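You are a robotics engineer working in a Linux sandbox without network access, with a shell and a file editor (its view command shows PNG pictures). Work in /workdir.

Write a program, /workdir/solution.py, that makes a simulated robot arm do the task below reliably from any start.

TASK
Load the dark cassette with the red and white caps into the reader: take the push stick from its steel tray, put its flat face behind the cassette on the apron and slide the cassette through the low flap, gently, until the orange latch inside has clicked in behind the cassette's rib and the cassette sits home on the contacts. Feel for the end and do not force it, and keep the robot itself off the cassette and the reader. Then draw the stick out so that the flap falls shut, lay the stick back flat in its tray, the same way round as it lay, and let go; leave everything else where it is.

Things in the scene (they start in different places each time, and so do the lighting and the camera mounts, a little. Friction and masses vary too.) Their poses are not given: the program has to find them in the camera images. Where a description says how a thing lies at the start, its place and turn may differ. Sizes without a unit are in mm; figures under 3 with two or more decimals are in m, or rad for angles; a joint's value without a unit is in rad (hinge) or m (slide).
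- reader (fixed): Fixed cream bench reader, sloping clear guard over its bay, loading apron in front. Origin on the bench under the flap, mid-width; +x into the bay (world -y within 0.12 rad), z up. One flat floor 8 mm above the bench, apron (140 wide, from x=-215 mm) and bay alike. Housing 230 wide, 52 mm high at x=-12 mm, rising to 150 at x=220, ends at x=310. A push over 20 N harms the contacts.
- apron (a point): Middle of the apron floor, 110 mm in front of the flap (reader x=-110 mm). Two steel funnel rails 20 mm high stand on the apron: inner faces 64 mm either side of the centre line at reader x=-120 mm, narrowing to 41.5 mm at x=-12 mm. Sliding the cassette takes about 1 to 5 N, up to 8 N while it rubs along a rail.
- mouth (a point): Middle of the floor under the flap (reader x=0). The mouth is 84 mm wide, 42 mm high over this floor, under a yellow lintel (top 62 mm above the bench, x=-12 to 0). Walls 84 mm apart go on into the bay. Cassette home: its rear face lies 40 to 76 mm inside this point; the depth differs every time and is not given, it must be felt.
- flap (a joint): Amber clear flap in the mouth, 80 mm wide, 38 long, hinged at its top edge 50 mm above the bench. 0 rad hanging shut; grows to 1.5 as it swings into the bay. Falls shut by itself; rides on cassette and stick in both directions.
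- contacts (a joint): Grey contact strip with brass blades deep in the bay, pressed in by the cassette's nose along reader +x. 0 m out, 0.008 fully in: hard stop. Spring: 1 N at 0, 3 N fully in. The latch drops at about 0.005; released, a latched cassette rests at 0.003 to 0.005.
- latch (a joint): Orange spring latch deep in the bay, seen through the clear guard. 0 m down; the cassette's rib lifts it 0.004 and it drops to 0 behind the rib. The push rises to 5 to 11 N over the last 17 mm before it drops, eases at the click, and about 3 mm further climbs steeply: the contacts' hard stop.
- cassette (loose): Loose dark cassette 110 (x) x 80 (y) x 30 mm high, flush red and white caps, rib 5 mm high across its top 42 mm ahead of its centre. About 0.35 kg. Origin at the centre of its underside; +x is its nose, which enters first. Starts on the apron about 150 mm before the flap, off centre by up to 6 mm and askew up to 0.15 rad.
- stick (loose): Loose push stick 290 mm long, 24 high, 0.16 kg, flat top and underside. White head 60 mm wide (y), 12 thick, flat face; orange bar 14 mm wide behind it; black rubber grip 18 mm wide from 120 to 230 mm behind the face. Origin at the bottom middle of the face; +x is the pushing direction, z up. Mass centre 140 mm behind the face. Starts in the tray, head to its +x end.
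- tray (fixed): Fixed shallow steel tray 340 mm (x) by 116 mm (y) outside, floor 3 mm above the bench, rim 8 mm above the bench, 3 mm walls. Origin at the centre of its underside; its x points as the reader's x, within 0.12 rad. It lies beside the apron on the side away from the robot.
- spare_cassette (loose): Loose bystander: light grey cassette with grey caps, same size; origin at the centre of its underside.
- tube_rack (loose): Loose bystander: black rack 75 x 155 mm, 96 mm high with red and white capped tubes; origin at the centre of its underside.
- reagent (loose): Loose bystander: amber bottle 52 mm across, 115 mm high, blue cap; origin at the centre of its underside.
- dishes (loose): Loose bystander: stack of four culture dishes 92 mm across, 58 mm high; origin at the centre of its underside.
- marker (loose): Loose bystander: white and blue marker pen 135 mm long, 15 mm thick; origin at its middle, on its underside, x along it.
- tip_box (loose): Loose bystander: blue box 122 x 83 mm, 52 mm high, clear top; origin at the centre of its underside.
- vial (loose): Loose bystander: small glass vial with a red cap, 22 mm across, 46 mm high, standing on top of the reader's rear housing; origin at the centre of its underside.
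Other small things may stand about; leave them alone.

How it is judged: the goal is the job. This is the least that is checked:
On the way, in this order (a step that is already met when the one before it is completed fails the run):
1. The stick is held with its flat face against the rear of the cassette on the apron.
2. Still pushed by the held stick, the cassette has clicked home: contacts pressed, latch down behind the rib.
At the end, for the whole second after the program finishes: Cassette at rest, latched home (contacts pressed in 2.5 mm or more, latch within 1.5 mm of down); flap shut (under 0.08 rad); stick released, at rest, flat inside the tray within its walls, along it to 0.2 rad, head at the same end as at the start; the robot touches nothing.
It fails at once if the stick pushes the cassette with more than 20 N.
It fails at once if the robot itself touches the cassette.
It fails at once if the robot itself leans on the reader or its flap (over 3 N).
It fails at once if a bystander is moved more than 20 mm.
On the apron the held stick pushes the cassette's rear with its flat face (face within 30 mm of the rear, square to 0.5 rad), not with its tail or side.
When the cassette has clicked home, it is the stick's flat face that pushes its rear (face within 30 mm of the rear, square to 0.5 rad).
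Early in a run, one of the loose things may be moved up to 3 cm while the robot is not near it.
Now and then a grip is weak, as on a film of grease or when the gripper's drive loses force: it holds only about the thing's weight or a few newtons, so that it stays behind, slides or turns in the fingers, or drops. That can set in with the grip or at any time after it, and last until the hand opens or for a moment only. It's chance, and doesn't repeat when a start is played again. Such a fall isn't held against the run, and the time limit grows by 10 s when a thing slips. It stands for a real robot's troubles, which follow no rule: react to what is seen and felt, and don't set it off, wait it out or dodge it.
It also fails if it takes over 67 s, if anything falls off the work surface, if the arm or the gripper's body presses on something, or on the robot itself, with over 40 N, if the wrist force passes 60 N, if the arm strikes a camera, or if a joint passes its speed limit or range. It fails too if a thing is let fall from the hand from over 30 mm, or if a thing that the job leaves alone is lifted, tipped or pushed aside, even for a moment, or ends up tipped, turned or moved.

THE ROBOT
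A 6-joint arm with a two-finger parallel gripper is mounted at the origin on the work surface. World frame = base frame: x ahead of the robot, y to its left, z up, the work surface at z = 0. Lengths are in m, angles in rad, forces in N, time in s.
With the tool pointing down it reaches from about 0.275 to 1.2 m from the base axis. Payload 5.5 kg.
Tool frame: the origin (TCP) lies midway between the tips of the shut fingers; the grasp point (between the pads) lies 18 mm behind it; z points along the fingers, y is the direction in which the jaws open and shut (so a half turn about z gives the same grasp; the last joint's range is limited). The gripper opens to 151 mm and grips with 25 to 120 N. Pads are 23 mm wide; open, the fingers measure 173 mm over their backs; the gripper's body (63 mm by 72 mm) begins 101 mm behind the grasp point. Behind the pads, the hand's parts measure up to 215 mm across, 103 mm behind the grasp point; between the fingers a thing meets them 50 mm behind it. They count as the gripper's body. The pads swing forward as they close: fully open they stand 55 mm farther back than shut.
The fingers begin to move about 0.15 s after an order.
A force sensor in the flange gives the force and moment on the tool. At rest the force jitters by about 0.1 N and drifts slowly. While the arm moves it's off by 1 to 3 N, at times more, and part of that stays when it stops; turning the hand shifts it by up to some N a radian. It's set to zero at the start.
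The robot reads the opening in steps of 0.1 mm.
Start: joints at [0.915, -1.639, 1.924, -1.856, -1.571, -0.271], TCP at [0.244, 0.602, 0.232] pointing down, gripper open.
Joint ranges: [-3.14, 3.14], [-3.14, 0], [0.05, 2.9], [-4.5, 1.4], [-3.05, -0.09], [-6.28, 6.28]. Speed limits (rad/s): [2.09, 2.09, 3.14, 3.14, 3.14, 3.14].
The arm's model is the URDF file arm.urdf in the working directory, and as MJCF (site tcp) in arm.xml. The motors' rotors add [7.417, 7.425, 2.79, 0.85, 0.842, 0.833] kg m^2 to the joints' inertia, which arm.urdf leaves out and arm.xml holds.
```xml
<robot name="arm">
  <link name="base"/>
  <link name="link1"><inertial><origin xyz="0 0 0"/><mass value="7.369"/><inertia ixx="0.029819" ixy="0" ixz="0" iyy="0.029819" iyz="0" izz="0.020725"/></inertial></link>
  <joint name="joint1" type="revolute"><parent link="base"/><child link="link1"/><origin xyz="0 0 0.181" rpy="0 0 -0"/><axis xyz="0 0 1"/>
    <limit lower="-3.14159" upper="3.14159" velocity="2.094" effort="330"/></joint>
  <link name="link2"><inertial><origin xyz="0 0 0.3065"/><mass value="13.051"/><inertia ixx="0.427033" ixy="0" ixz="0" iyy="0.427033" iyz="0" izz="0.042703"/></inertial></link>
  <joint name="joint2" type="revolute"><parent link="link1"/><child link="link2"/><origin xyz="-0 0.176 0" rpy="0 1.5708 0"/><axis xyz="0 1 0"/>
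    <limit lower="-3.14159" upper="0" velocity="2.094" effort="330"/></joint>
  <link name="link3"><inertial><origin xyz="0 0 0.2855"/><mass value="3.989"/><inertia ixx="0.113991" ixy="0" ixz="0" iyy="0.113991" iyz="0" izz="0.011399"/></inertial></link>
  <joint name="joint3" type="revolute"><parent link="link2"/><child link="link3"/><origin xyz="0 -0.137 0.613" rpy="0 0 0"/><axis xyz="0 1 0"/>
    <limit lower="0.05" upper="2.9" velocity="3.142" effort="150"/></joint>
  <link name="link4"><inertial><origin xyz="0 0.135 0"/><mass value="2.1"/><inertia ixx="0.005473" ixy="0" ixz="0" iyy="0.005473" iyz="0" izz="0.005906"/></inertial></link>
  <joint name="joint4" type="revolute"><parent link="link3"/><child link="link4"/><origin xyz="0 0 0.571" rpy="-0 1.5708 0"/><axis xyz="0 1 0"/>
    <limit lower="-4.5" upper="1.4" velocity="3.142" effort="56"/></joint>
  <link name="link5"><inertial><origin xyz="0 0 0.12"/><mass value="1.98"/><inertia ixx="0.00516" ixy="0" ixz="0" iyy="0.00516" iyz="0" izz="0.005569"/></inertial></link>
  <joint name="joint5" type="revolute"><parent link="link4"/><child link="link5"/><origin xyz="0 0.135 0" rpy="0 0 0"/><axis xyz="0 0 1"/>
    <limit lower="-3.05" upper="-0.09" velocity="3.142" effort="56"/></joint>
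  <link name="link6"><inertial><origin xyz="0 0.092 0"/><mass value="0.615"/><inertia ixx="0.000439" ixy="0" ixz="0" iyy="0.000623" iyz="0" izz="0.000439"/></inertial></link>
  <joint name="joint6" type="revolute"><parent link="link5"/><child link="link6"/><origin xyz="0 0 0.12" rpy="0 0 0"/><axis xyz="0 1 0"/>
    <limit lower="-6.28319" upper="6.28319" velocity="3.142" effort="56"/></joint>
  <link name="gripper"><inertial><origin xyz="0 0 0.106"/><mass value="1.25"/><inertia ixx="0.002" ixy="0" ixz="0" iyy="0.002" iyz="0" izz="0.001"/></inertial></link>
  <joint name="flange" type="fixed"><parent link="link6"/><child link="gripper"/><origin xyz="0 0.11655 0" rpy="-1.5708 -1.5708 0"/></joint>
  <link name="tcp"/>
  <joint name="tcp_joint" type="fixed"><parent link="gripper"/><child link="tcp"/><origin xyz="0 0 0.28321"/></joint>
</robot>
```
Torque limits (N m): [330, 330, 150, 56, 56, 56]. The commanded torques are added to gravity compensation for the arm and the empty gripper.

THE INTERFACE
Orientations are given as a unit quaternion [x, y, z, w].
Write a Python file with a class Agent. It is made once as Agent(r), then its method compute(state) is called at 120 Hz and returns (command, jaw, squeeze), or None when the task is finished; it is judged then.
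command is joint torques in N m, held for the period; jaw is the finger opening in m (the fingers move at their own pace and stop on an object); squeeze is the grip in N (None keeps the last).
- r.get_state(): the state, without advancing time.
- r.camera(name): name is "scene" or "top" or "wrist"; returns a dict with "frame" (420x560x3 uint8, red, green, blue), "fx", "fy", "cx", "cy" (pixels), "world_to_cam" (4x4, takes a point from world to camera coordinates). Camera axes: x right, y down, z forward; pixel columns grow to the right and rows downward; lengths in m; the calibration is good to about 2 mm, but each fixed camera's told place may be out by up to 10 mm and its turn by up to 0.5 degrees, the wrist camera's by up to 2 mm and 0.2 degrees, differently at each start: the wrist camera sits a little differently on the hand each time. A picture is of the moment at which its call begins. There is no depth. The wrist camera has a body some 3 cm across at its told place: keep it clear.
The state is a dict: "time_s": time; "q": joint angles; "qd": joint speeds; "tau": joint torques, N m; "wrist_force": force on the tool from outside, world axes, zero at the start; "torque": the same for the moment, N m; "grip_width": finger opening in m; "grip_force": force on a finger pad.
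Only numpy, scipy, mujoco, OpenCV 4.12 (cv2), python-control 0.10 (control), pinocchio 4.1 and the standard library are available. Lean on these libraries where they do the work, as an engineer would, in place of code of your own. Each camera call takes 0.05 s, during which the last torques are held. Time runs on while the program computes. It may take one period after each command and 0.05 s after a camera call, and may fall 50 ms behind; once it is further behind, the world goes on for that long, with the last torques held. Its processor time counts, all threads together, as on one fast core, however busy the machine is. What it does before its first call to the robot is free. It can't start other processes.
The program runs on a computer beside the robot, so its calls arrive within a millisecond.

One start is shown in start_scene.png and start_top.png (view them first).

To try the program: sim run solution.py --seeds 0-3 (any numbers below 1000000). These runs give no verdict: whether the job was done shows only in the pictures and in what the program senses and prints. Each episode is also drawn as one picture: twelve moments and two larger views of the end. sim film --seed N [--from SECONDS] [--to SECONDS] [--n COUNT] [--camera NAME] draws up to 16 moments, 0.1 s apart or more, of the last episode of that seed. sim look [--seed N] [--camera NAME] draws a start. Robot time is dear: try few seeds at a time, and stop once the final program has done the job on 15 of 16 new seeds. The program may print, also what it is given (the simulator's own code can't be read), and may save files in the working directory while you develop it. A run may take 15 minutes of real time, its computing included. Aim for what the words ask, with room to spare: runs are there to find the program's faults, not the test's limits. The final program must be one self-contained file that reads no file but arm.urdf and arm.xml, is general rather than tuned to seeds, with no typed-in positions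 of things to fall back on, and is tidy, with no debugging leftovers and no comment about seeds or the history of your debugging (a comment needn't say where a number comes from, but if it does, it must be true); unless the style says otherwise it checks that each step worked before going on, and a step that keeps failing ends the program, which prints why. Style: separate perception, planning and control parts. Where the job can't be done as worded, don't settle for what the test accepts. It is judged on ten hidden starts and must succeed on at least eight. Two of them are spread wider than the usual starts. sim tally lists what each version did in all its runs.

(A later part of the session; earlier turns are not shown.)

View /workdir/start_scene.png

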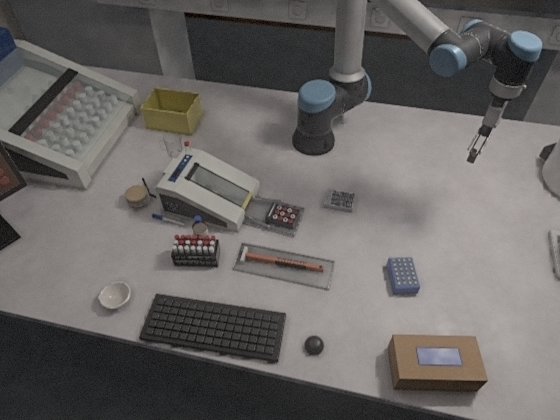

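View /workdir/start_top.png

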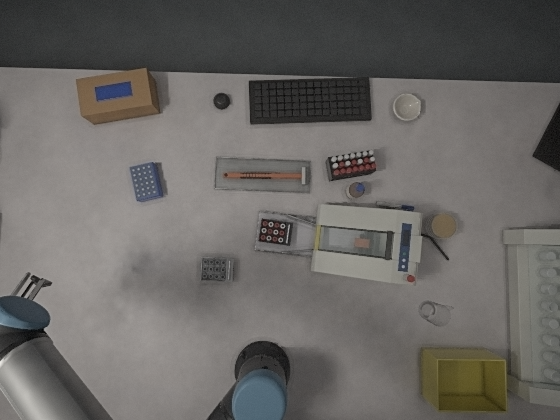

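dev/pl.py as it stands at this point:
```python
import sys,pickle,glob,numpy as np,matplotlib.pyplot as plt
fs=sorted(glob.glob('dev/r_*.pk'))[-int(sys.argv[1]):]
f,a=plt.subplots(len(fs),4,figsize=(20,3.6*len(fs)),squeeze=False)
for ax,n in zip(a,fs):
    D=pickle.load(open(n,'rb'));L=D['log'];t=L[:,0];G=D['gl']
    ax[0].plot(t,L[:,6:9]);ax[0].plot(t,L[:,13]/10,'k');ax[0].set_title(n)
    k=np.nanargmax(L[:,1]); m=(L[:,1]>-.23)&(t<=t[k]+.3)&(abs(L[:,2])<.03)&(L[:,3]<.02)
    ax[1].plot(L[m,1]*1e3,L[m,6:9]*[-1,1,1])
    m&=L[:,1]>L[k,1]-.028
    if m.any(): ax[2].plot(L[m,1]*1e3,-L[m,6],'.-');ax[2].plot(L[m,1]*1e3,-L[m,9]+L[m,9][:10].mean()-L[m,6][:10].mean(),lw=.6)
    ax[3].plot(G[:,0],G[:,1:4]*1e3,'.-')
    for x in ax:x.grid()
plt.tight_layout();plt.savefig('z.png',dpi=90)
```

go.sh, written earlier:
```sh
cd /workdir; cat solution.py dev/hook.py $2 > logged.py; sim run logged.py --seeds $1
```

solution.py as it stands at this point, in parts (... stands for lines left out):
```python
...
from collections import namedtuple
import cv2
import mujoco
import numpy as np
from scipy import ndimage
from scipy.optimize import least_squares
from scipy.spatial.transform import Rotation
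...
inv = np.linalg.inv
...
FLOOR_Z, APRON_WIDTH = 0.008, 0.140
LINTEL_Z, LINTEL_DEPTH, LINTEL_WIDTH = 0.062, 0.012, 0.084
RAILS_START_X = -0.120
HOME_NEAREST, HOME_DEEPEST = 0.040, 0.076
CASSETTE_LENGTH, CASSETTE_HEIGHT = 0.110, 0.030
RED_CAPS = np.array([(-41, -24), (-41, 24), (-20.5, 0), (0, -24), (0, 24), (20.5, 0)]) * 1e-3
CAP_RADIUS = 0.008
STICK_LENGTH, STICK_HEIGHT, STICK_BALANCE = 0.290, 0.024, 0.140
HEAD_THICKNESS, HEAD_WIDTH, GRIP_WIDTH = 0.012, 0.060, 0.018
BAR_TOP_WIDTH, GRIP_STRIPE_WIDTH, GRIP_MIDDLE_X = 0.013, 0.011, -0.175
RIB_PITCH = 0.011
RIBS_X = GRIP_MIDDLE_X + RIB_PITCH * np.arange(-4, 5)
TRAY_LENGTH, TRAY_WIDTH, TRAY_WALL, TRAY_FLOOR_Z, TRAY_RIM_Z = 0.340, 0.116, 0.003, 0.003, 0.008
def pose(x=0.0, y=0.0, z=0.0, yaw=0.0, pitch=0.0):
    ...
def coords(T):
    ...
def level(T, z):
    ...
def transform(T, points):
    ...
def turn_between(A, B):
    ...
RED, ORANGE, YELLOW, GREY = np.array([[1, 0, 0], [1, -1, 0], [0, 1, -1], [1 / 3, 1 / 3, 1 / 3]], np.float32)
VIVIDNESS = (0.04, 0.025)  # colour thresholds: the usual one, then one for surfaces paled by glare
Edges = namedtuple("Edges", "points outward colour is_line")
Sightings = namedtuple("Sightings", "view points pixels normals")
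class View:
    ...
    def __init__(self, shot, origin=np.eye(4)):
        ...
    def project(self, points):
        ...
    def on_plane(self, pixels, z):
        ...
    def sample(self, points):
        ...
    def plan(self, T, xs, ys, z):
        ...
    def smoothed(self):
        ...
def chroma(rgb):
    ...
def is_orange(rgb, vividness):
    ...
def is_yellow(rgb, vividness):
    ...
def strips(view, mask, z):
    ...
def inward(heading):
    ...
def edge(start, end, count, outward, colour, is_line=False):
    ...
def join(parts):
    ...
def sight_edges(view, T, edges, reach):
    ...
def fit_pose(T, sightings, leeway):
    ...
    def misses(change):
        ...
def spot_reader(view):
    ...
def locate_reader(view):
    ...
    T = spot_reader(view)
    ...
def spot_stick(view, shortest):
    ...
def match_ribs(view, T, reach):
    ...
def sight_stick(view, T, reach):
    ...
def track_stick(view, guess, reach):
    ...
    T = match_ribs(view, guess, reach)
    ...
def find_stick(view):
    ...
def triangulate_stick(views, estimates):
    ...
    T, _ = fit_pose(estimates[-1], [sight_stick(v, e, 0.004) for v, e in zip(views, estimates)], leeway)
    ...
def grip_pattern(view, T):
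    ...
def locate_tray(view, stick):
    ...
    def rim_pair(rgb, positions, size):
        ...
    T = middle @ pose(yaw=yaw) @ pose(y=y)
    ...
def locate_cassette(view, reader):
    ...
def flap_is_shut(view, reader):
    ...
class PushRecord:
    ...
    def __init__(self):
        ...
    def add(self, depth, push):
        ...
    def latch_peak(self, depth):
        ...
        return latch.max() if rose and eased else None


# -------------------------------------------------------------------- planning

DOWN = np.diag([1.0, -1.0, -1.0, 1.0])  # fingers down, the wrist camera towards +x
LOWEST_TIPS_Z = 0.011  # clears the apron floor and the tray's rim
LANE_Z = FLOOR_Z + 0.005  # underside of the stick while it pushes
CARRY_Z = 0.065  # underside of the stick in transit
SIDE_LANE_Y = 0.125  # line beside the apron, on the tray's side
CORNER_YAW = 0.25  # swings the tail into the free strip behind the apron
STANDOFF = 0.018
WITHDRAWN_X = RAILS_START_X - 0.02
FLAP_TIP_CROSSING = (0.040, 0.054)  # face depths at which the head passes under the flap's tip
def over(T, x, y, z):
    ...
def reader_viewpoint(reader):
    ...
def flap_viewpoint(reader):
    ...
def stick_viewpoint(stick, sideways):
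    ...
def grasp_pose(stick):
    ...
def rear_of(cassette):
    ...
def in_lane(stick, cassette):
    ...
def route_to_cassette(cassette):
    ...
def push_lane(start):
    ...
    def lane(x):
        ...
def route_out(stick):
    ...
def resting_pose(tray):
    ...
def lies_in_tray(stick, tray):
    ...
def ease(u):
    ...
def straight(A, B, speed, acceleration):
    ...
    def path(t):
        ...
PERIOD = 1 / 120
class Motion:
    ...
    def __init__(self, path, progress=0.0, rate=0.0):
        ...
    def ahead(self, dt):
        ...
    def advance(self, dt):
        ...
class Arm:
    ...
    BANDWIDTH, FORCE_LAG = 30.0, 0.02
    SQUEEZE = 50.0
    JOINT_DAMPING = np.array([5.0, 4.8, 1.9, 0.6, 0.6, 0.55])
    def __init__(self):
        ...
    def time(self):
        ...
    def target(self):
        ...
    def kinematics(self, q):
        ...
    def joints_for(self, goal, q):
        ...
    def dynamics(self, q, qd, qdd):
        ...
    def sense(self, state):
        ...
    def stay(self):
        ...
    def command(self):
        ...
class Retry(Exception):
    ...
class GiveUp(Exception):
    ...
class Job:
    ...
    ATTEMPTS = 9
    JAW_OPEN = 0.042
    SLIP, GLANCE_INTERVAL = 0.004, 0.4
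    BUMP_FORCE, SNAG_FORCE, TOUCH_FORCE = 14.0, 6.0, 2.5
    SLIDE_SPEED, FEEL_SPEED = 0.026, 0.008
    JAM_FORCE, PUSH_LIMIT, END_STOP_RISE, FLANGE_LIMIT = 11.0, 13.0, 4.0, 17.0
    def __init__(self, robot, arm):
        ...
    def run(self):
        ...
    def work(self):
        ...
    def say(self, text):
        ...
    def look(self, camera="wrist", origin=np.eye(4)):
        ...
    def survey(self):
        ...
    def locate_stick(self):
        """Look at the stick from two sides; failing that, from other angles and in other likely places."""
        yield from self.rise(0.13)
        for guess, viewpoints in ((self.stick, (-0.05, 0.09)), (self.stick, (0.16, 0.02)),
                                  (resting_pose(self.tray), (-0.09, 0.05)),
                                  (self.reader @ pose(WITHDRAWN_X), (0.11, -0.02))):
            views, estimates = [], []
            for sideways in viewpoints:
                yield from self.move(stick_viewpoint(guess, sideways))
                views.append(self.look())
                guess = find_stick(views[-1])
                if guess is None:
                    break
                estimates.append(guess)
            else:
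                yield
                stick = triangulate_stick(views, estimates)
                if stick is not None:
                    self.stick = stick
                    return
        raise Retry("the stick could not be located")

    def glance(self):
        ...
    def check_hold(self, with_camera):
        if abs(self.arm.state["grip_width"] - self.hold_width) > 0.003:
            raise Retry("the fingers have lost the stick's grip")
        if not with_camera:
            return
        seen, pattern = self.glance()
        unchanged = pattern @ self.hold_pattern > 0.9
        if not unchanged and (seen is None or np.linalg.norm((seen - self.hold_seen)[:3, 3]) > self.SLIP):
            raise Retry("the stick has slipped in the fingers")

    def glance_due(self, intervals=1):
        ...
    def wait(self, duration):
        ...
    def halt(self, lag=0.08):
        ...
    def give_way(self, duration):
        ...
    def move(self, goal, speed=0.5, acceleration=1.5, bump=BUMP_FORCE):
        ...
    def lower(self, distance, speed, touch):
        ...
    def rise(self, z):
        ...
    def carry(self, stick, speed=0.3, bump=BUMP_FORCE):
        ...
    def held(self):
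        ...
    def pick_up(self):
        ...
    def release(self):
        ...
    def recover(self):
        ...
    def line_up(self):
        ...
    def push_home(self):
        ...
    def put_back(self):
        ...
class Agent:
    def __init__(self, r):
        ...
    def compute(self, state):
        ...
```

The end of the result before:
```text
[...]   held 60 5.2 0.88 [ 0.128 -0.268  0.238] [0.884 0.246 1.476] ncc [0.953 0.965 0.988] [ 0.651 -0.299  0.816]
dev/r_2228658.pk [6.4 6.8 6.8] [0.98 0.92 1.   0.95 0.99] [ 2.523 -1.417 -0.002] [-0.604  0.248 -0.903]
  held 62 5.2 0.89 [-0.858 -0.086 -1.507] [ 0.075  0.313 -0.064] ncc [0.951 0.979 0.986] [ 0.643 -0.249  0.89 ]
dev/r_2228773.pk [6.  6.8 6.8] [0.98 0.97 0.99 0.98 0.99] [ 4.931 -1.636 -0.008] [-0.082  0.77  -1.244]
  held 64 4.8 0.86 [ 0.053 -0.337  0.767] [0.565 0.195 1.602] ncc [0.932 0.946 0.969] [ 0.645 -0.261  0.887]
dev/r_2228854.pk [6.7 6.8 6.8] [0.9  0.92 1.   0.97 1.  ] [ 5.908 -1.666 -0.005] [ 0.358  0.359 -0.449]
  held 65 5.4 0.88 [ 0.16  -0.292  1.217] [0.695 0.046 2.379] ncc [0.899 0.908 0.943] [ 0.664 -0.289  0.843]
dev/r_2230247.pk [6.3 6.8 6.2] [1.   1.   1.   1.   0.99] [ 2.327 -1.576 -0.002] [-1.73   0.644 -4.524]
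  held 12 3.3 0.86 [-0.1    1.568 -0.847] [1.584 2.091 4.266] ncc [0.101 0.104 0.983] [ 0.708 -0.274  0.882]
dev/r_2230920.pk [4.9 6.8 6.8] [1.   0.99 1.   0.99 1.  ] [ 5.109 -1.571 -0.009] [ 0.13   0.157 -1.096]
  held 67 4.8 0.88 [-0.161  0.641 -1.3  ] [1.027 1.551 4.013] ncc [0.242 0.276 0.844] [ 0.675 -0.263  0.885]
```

```bash
cd /workdir; python3 - <<'E'
s=open('solution.py').read()
def rep(a,b):
    global s
    assert s.count(a)==1,a
    s=s.replace(a,b)
rep('''        unchanged = pattern @ self.hold_pattern > 0.9
        if not unchanged and (seen is None or np.linalg.norm((seen - self.hold_seen)[:3, 3]) > self.SLIP):
''','''        looks_same = pattern @ self.hold_pattern > 0.85  # also true after a slip of exactly one rib
        tolerance = 0.7 * RIB_PITCH if looks_same else self.SLIP
        firm = looks_same if seen is None else np.linalg.norm((seen - self.hold_seen)[:3, 3]) < tolerance
        if not firm:
''')
rep('''                    self.stick = stick
                    return''','''                    self.stick = level(stick, TRAY_FLOOR_Z) if lies_in_tray(stick, self.tray) else stick
                    return''')
rep("LANE_Z = FLOOR_Z + 0.005","LANE_Z = FLOOR_Z + 0.006")
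open('solution.py','w').write(s)
E
sh dev/go.sh 24 dev/c.py; python3 dev/pl.py 1; python3 dev/t8.py 1; sed -n '/^# ---* job/,$p' solution.py
```

View /workdir/z.png

```text
seed 24: ran (38.85 s, 0.05 s of it while the program computed)
  peaks (forces smoothed over 0.04 s; joint_speed as a share of its limit): {'wrist_N': 9.19, 'joint_speed': 0.39}
  printed:
     27.1 s  end stop at 64 mm and 8.0 N, latch felt at 3.6 N
     37.5 s  done: cassette home, flap shut, stick back in its tray
    dev/r_2232408.pk cassette [-0.145  0.006  0.008 -0.     0.   ] stick in tray [ 0.0001  0.0021  0.      0.0031 -0.    ]
seed 24 drawn, picture: /workdir/pics/film_20_24.png
1 run
dev/r_2232408.pk [6.5 6.8 6.4] [0.98 1.   1.   1.   0.95] [ 2.341 -1.576 -0.001] [-0.165  0.175 -0.063]
  held 62 3.1 0.74 [-1.575  1.578 -3.63 ] [1.217 2.58  2.323] ncc [0.942 0.953 0.989] [ 0.705 -0.272  0.944]
# ------------------------------------------------------------------------- job

class Retry(Exception):
    """A step went wrong in a way that letting go and looking again may mend."""


class GiveUp(Exception):
    """The job cannot go on."""


class Job:
    """The steps, as generators that yield once per control period."""
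    ATTEMPTS = 9
    JAW_OPEN = 0.042
    SLIP, GLANCE_INTERVAL = 0.004, 0.4
    BUMP_FORCE, SNAG_FORCE, TOUCH_FORCE = 14.0, 6.0, 2.5
    SLIDE_SPEED, FEEL_SPEED = 0.026, 0.008
    JAM_FORCE, PUSH_LIMIT, END_STOP_RISE, FLANGE_LIMIT = 11.0, 13.0, 4.0, 17.0

    def __init__(self, robot, arm):
        self.robot, self.arm = robot, arm
        self.reader = self.tray = self.cassette = self.stick = None
        self.hold = None  # the stick in the hand's frame while it is held
        self.hold_seen = self.hold_pattern = self.hold_width = None  # how it looked and felt when taken
        self.glanced_at = 0.0
        self.record, self.loaded = PushRecord(), False

    def run(self):
        try:
            yield from self.survey()
            for _ in range(self.ATTEMPTS):
                try:
                    yield from self.work()
                    self.say("done: cassette home, flap shut, stick back in its tray")
                    return
                except Retry as trouble:
                    self.say(f"{trouble}; starting afresh from where the stick lies")
                    yield from self.recover()
            raise GiveUp(f"still not done after {self.ATTEMPTS} attempts")
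        except (GiveUp, Retry) as reason:
            self.say(f"giving up: {reason}")
            yield from self.halt()

    def work(self):
        yield from self.locate_stick()
        while not (self.loaded and lies_in_tray(self.stick, self.tray)):
            yield from self.pick_up()
            if not self.loaded:
                yield from self.line_up()
                yield from self.push_home()
            yield from self.put_back()
            yield from self.locate_stick()
            if not lies_in_tray(self.stick, self.tray):
                raise Retry("the stick does not lie properly in its tray")
        yield from self.move(flap_viewpoint(self.reader))
        if not flap_is_shut(self.look(), self.reader):
            raise GiveUp("the flap has not fallen shut")

    def say(self, text):
        print(f"{self.arm.time:5.1f} s  {text}")

    # Looking

    def look(self, camera="wrist", origin=np.eye(4)):
        shot = self.robot.camera(camera)
        self.arm.sense(self.robot.get_state())  # the picture took time
        return View(shot, origin)

    def survey(self):
        """Find things roughly from above, then the reader exactly with the wrist camera."""
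        self.arm.jaw = self.JAW_OPEN
        for camera in ("top", "scene", "top", "scene"):
            view = self.look(camera)
            rough_reader, rough_stick = spot_reader(view), next(spot_stick(view, shortest=0.22), None)
            yield
            if rough_reader is not None and rough_stick is not None:
                rough_tray = locate_tray(view, rough_stick)
                if rough_tray is not None:
                    break
            yield from self.wait(0.2)
        else:
            raise GiveUp("the fixed cameras do not show the reader, the stick and its tray")
        for shift in (0, 0.06, 0.12):
            yield from self.move(pose(shift) @ reader_viewpoint(rough_reader), speed=0.7)
            self.reader = locate_reader(self.look())
            if self.reader is not None:
                break
        else:
            raise GiveUp("the wrist camera does not show the reader's lintel")
        correction = pose(*(self.reader - rough_reader)[:3, 3])  # the fixed camera's error
        self.tray, self.stick = correction @ rough_tray, correction @ rough_stick

    def locate_stick(self):
        """Look at the stick from two sides; failing that, from other angles and in other likely places."""
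        yield from self.rise(0.13)
        for guess, viewpoints in ((self.stick, (-0.05, 0.09)), (self.stick, (0.16, 0.02)),
                                  (resting_pose(self.tray), (-0.09, 0.05)),
                                  (self.reader @ pose(WITHDRAWN_X), (0.11, -0.02))):
            views, estimates = [], []
            for sideways in viewpoints:
                yield from self.move(stick_viewpoint(guess, sideways))
                views.append(self.look())
                guess = find_stick(views[-1])
                if guess is None:
                    break
                estimates.append(guess)
            else:
                yield
                stick = triangulate_stick(views, estimates)
                if stick is not None:
                    self.stick = level(stick, TRAY_FLOOR_Z) if lies_in_tray(stick, self.tray) else stick
                    return
        raise Retry("the stick could not be located")

    def glance(self):
        """The held stick's pose in the hand's frame, or None, and the pattern where its grip should be."""
        self.glanced_at = self.arm.time
        view = self.look(origin=self.arm.hand)
        return track_stick(view, self.hold_seen, 0.04), grip_pattern(view, self.hold)

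    def check_hold(self, with_camera):
        if abs(self.arm.state["grip_width"] - self.hold_width) > 0.003:
            raise Retry("the fingers have lost the stick's grip")
        if not with_camera:
            return
        seen, pattern = self.glance()
        looks_same = pattern @ self.hold_pattern > 0.85  # also true after a slip of exactly one rib
        tolerance = 0.7 * RIB_PITCH if looks_same else self.SLIP
        firm = looks_same if seen is None else np.linalg.norm((seen - self.hold_seen)[:3, 3]) < tolerance
        if not firm:
            raise Retry("the stick has slipped in the fingers")

    def glance_due(self, intervals=1):
        return self.arm.time > self.glanced_at + intervals * self.GLANCE_INTERVAL

    # Moving

    def wait(self, duration):
        end = self.arm.time + duration
        while self.arm.time < end:
            yield

    def halt(self, lag=0.08):
        motion = self.arm.motion
        motion.wanted_rate, motion.lag = 0.0, lag
        yield from self.wait(5 * lag)

    def give_way(self, duration):
        """Stay in place but rise under upward force: closing pads swing forward and press the stick down."""
        arm, start, end = self.arm, self.arm.target, self.arm.time + duration
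        arm.motion = Motion(lambda z: pose(z=z) @ start)
        arm.motion.lag = 0.02
        while arm.time < end:
            arm.motion.wanted_rate = np.clip(0.001 * (arm.quick_force[2] - 1), 0, 0.03)
            yield
        yield from self.halt(0.01)

    def move(self, goal, speed=0.5, acceleration=1.5, bump=BUMP_FORCE):
        """Move the hand straight to `goal`, watching for bumps and for a held stick slipping."""
        arm = self.arm
        path, duration = straight(arm.target, goal, speed, acceleration)
        arm.motion = Motion(path, rate=1.0)
        limit = max(bump, np.linalg.norm(arm.force) + 3)
        while arm.motion.progress < duration:
            yield
            if np.linalg.norm(arm.force) > limit:
                yield from self.halt(0.02)
                raise Retry("the hand met something in its way")
            if self.hold is not None:
                self.check_hold(with_camera=self.glance_due())

    def lower(self, distance, speed, touch):
        """Lower the hand slowly; stop early and return True when the upward force grows by `touch`."""
        arm, start, unloaded = self.arm, self.arm.target, min(self.arm.force[2], 0)
        motion = arm.motion = Motion(lambda down: pose(z=-down) @ start)
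        motion.lag = 0.04
        while motion.progress + motion.rate * motion.lag < distance:
            motion.wanted_rate = speed
            yield
            if arm.force[2] - unloaded > touch:
                arm.stay()
                yield from self.wait(0.1)
                return True
        yield from self.halt(motion.lag)
        return False

    def rise(self, z):
        if self.arm.target[2, 3] < z:
            yield from self.move(pose(z=z - self.arm.target[2, 3]) @ self.arm.target)

    def carry(self, stick, speed=0.3, bump=BUMP_FORCE):
        """Move so that the held stick comes to the pose `stick`."""
        yield from self.move(stick @ inv(self.hold), speed, 0.8, bump)

    def held(self):
        """Intended pose of the held stick in the reader's frame."""
        return inv(self.reader) @ self.arm.target @ self.hold

    # Handling the stick

    def pick_up(self):
        arm = self.arm
        grasp = grasp_pose(self.stick)
        yield from self.move(pose(z=0.09) @ grasp)
        seen = find_stick(self.look())
        if seen is not None and np.abs(coords(inv(self.stick) @ seen)[:2]).max() > 0.005:
            raise Retry("the stick is no longer where it was seen")
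        yield from self.move(pose(z=0.022) @ grasp)
        if (yield from self.lower(0.022, 0.025, self.TOUCH_FORCE)):
            blocked_by = arm.hand[2, 3] - grasp[2, 3]
            yield from self.move(pose(z=0.002) @ arm.hand)
            if blocked_by > 0.005:
                raise Retry("the fingers landed on something")
        arm.jaw = 0.0
        yield from self.give_way(0.55)
        self.hold = self.hold_seen = inv(arm.hand) @ self.stick
        self.hold_width = arm.state["grip_width"]
        seen, self.hold_pattern = self.glance()
        if seen is not None:
            if np.linalg.norm((seen - self.hold)[:3, 3]) > 0.01:
                raise Retry("the stick is not between the fingers as planned")
            self.hold_seen = seen
        if not 0.5 * GRIP_WIDTH < self.hold_width < 1.2 * GRIP_WIDTH:
            raise Retry("the fingers have not closed on the stick's grip")

    def release(self):
        self.hold = None
        self.arm.jaw = self.JAW_OPEN
        for _ in range(4):
            yield from self.wait(0.4)
            if self.arm.state["grip_width"] > self.JAW_OPEN - 0.005:
                return
        raise GiveUp("the fingers do not open")

    def recover(self):
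        """Stop; if the stick is still in the fingers, lower it until it lies on something; let go."""
        arm, hold = self.arm, self.hold
        self.hold = None
        yield from self.halt()
        if hold is None:
            return
        self.stick = arm.hand @ hold
        if arm.state["grip_width"] > 0.008:
            over_apron = abs(coords(inv(self.reader) @ arm.hand)[1]) < APRON_WIDTH / 2 + 0.03
            drop = arm.target[2, 3] - LOWEST_TIPS_Z - (0.002 if over_apron else 0)
            yield from self.lower(drop, 0.02, touch=7.0)
        yield from self.release()

    # Loading

    def line_up(self):
        """Bring the face of the held stick just behind the cassette."""
        x, y, _, yaw, _ = coords(self.held())
        if self.cassette is not None and in_lane(self.held(), self.cassette):
            yield from self.carry(self.reader @ pose(x - 0.005, y, LANE_Z, yaw), speed=0.05)
            yield from self.carry(self.reader @ pose(x - 0.010, y if x < RAILS_START_X else 0, LANE_Z), speed=0.05)
            return
        yield from self.carry(self.reader @ level(self.held(), CARRY_Z))
        for y in (SIDE_LANE_Y, SIDE_LANE_Y - 0.02, SIDE_LANE_Y - 0.04):
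            yield from self.carry(self.reader @ pose(-0.075, y, CARRY_Z))
            self.cassette = locate_cassette(self.look(), self.reader)
            if self.cassette is not None:
                break
        else:
            raise Retry("the cassette is not to be seen on the apron")
        for waypoint in route_to_cassette(self.cassette):
            yield from self.carry(self.reader @ waypoint)
        if (yield from self.lower(CARRY_Z - LANE_Z, 0.035, self.TOUCH_FORCE)):
            raise Retry("the stick came down on something behind the cassette")
        self.check_hold(with_camera=True)

    def push_home(self):
        """Slide the cassette in until the contacts' hard stop is felt."""
        arm, reader, unhold = self.arm, self.reader, inv(self.hold)
        lane = push_lane(self.held())
        motion = arm.motion = Motion(lambda x: reader @ lane(x) @ unhold, self.held()[0, 3])
        flange_zero = arm.state["wrist_force"]
        while True:
            yield
            depth, push = (inv(reader) @ arm.hand @ self.hold)[0, 3], -arm.force @ reader[:3, 0]
            self.record.add(depth, push)
            latch_peak = self.record.latch_peak(depth)
            near_home = depth > HOME_NEAREST - 0.02
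            limit = self.PUSH_LIMIT if near_home else self.JAM_FORCE
            if latch_peak is not None:
                limit = min(limit, latch_peak + self.END_STOP_RISE)
            flange_push = (flange_zero - arm.state["wrist_force"]) @ reader[:3, 0]
            stopped = push > limit or flange_push > self.FLANGE_LIMIT
            if stopped or depth > HOME_DEEPEST + 0.012:
                break
            motion.wanted_rate = self.FEEL_SPEED if near_home or push > 6 else self.SLIDE_SPEED
            self.check_hold(with_camera=self.glance_due(1 if push < 5 else 3))
        arm.stay()
        yield from self.wait(0.15)
        self.check_hold(with_camera=True)
        if not stopped:
            raise Retry("no end stop was felt within the bay")
        if depth < HOME_NEAREST - 0.003:
            raise Retry(f"the cassette is stuck with its rear at {1000 * depth:.0f} mm")
        self.loaded = True
        click = "latch not felt" if latch_peak is None else f"latch felt at {latch_peak:.1f} N"
        self.say(f"end stop at {1000 * depth:.0f} mm and {push:.1f} N, {click}")

    def put_back(self):
        """Draw the stick out of the reader, carry it to the tray and lay it down."""
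        x, y, z, _, _ = coords(self.held())
        on_apron = abs(y) < APRON_WIDTH / 2
        if on_apron and x > WITHDRAWN_X and z < LANE_Z + 0.006:
            for waypoint, speed in route_out(self.held()):
                yield from self.carry(self.reader @ waypoint, speed, bump=self.SNAG_FORCE)
        yield from self.carry(self.reader @ level(self.held(), CARRY_Z))
        if on_apron:
            yield from self.carry(self.reader @ pose(WITHDRAWN_X, SIDE_LANE_Y - 0.02, CARRY_Z, CORNER_YAW))
        rest = resting_pose(self.tray)
        yield from self.carry(level(rest, CARRY_Z))
        yield from self.carry(pose(z=0.010) @ rest, speed=0.15)
        self.check_hold(with_camera=True)
        yield from self.lower(0.014, 0.012, self.TOUCH_FORCE)
        self.stick = rest
        yield from self.release()


class Agent:
    def __init__(self, r):
        self.arm = Arm()
        self.steps = Job(r, self.arm).run()

    def compute(self, state):
        self.arm.sense(state)
        try:
            next(self.steps)
        except StopIteration:
            return None
        return self.arm.command()
```

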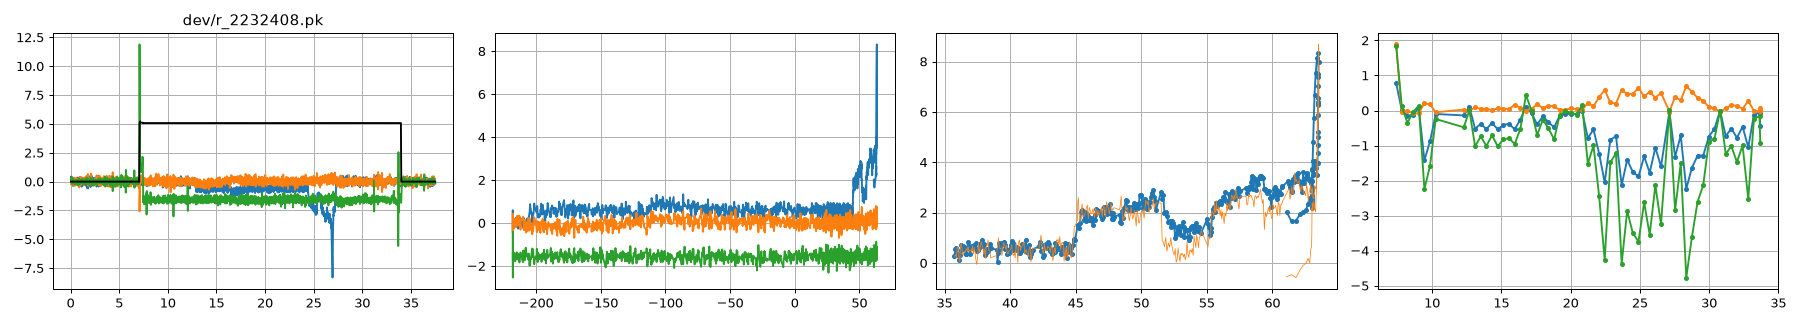

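```bash
cd /workdir; python3 - <<'E'
import pickle,numpy as np
np.set_printoptions(precision=4,suppress=True,linewidth=200)
L=pickle.load(open('dev/r_2232408.pk','rb'))['log']
k=np.searchsorted(L[:,0],33.55); print(L[k:k+22][:,[0,3,8,11,12,16]])
E
```

```text
[[33.55    0.0133 -1.696  -2.1693  0.0143 -0.0001]
 [33.5583  0.0132 -1.9841 -1.7695  0.0143 -0.0001]
 [33.5667  0.0131 -1.7392 -2.2111  0.0143 -0.0001]
 [33.575   0.013  -1.9107 -1.8257  0.0143 -0.0001]
 [33.5833  0.013  -1.7402 -1.4442  0.0143 -0.0001]
 [33.6917  0.0139 -1.7942 -1.8117  0.0143  0.0009]
 [33.7     0.014  -5.582   1.595   0.0143  0.001 ]
 [33.7083  0.0141 -1.3183  4.7692  0.0143  0.0011]
 [33.7167  0.014   1.0937  2.0228  0.0143  0.    ]
 [33.725   0.0138  2.5507 -1.6562  0.0143 -0.0002]
 [33.7333  0.0136 -0.5004 -4.6483  0.0143 -0.0004]
 [33.7417  0.0136 -2.6347 -3.6997  0.0143 -0.0004]
 [33.75    0.0136 -2.6768 -1.6687  0.0143 -0.0004]
 [33.7583  0.0136 -2.3159 -1.5112  0.0143 -0.0004]
 [33.7667  0.0136 -1.9461 -1.1615  0.0143 -0.0003]
 [33.775   0.0137 -1.74   -1.4013  0.0143 -0.0003]
 [33.7833  0.0137 -1.6381 -1.5533  0.0143 -0.0003]
 [33.7917  0.0137 -1.6446 -0.9705  0.0143 -0.0002]
 [33.8     0.0137 -1.7341 -1.73    0.0143 -0.0002]
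 [33.8083  0.0137 -1.7089 -1.5653  0.0143 -0.0002]
 [33.8167  0.0138 -1.3047 -1.3987  0.0143 -0.0002]
 [33.825      nan -1.6839 -1.4759  0.0143 -0.0002]]
```

```bash
cd /workdir; python3 - <<'E'
s=open('solution.py').read()
def rep(a,b,n=1):
    global s
    assert s.count(a)==n,a
    s=s.replace(a,b)
rep('''        looks_same = pattern @ self.hold_pattern > 0.85  # also true after a slip of exactly one rib
        tolerance = 0.7 * RIB_PITCH if looks_same else self.SLIP
        firm = looks_same if seen is None else np.linalg.norm((seen - self.hold_seen)[:3, 3]) < tolerance
        if not firm:
            raise Retry("the stick has slipped in the fingers")
''','''        shift = None if seen is None else (seen - self.hold_seen)[:3, 3]
        if pattern @ self.hold_pattern > 0.85:  # looks the same: firm, or slipped by whole ribs
            slipped = shift is not None and abs(shift[0]) > RIB_PITCH / 2
        else:
            slipped = shift is None or np.linalg.norm(shift) > self.SLIP
        if slipped:
            raise Retry("the stick has slipped in the fingers")

    def check_hold_at_rest(self):
        yield from self.wait(self.SETTLE)
        self.check_hold(with_camera=True)
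''')
rep("    SLIP, GLANCE_INTERVAL = 0.004, 0.4\n","    SETTLE = 0.15\n    SLIP, GLANCE_INTERVAL = 0.004, 0.4\n")
rep('''        yield from self.wait(0.15)
        self.check_hold(with_camera=True)
''','''        yield from self.check_hold_at_rest()
''')
rep('''behind the cassette")
        self.check_hold(with_camera=True)''','''behind the cassette")
        yield from self.check_hold_at_rest()''')
rep('''speed=0.15)
        self.check_hold(with_camera=True)''','''speed=0.15)
        yield from self.check_hold_at_rest()''')
rep('''        arm, start, unloaded = self.arm,''','''        yield from self.wait(self.SETTLE)
        arm, start, unloaded = self.arm,''')
rep('''                yield from self.wait(0.1)
                return True
''','''                yield from self.wait(self.SETTLE)
                return True
            if self.hold is not None:
                self.check_hold(with_camera=False)
''')
rep('''    def work(self):
        yield from self.locate_stick()
        while not (self.loaded and lies_in_tray(self.stick, self.tray)):
''','''    def work(self):
        """Do whatever is left of the job, starting with an empty hand."""
        yield from self.locate_stick()
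        if not (self.loaded and lies_in_tray(self.stick, self.tray)):
''')
rep('''        self.reader = self.tray = self.cassette = self.stick = None
''','''        self.reader = self.tray = self.stick = None  # in the world frame
        self.cassette = None  # in the reader's frame, where it stood before the push
''')
rep("Find things roughly from above, then","Find things roughly with a fixed camera, then")
rep("does not show the reader's lintel","does not show the reader's lintel")
rep("pose(x - 0.005, y, LANE_Z, yaw), speed=0.05)\n","pose(x - 0.005, y, LANE_Z, yaw), speed=0.05)\n")
rep('''    def pick_up(self):
''','''    def pick_up(self):
        """Close the fingers on the stick where it lies and note how it sits in the hand."""
''')
open('solution.py','w').write(s)
E
python3 -m pyflakes solution.py 2>/dev/null; awk 'length>120' solution.py; md5sum solution.py; sim run solution.py --seeds 100-107
```

```text
            cv2.circle(caps, np.round(16 * (half + cap / step)).astype(int), int(16 * CAP_RADIUS / step), 1, -1, shift=4)
0d8267641af851cf3aafcdd7ea45c3b7  solution.py
seed 100: ran (42.78 s)
  peaks (forces smoothed over 0.04 s; joint_speed as a share of its limit): {'wrist_N': 9.05, 'joint_speed': 0.44}
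  printed:
     29.4 s  end stop at 76 mm and 8.0 N, latch felt at 3.8 N
     41.5 s  done: cassette home, flap shut, stick back in its tray
seed 101: ran (39.09 s)
  peaks (forces smoothed over 0.04 s; joint_speed as a share of its limit): {'wrist_N': 9.76, 'joint_speed': 0.42}
  printed:
     26.4 s  end stop at 55 mm and 7.8 N, latch felt at 3.7 N
     37.8 s  done: cassette home, flap shut, stick back in its tray
seed 102: ran (40.98 s)
  peaks (forces smoothed over 0.04 s; joint_speed as a share of its limit): {'wrist_N': 9.58, 'joint_speed': 0.41}
  printed:
     27.9 s  end stop at 67 mm and 8.6 N, latch felt at 4.1 N
     39.7 s  done: cassette home, flap shut, stick back in its tray
seed 103: ran (48.23 s)
  peaks (forces smoothed over 0.04 s; joint_speed as a share of its limit): {'wrist_N': 10.58, 'joint_speed': 0.4}
  printed:
      7.8 s  the fingers have lost the stick's grip; starting afresh from where the stick lies
     35.0 s  end stop at 73 mm and 7.6 N, latch felt at 3.4 N
     46.9 s  done: cassette home, flap shut, stick back in its tray
seed 104: ran (40.14 s)
  peaks (forces smoothed over 0.04 s; joint_speed as a share of its limit): {'wrist_N': 9.8, 'joint_speed': 0.49}
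  printed:
     27.2 s  end stop at 57 mm and 7.7 N, latch felt at 3.6 N
     38.8 s  done: cassette home, flap shut, stick back in its tray
seed 105: ran (39.92 s)
  peaks (forces smoothed over 0.04 s; joint_speed as a share of its limit): {'wrist_N': 10.67, 'joint_speed': 0.4}
  printed:
     27.1 s  end stop at 58 mm and 7.6 N, latch felt at 3.6 N
     38.6 s  done: cassette home, flap shut, stick back in its tray
seed 106: ran (42.87 s)
  peaks (forces smoothed over 0.04 s; joint_speed as a share of its limit): {'wrist_N': 8.94, 'joint_speed': 0.56}
  printed:
     29.6 s  end stop at 76 mm and 7.5 N, latch felt at 3.5 N
     41.6 s  done: cassette home, flap shut, stick back in its tray
seed 107: ran (40.56 s)
  peaks (forces smoothed over 0.04 s; joint_speed as a share of its limit): {'wrist_N': 9.16, 'joint_speed': 0.55}
  printed:
     27.7 s  end stop at 61 mm and 7.8 N, latch felt at 3.6 N
     39.3 s  done: cassette home, flap shut, stick back in its tray
seed 100 drawn, picture: /workdir/pics/film_28_100.png
seed 101 drawn, picture: /workdir/pics/film_28_101.png
seed 102 drawn, picture: /workdir/pics/film_28_102.png
seed 103 drawn, picture: /workdir/pics/film_28_103.png
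seed 104 drawn, picture: /workdir/pics/film_28_104.png
seed 105 drawn, picture: /workdir/pics/film_28_105.png
seed 106 drawn, picture: /workdir/pics/film_28_106.png
seed 107 drawn, picture: /workdir/pics/film_28_107.png
8 run
```

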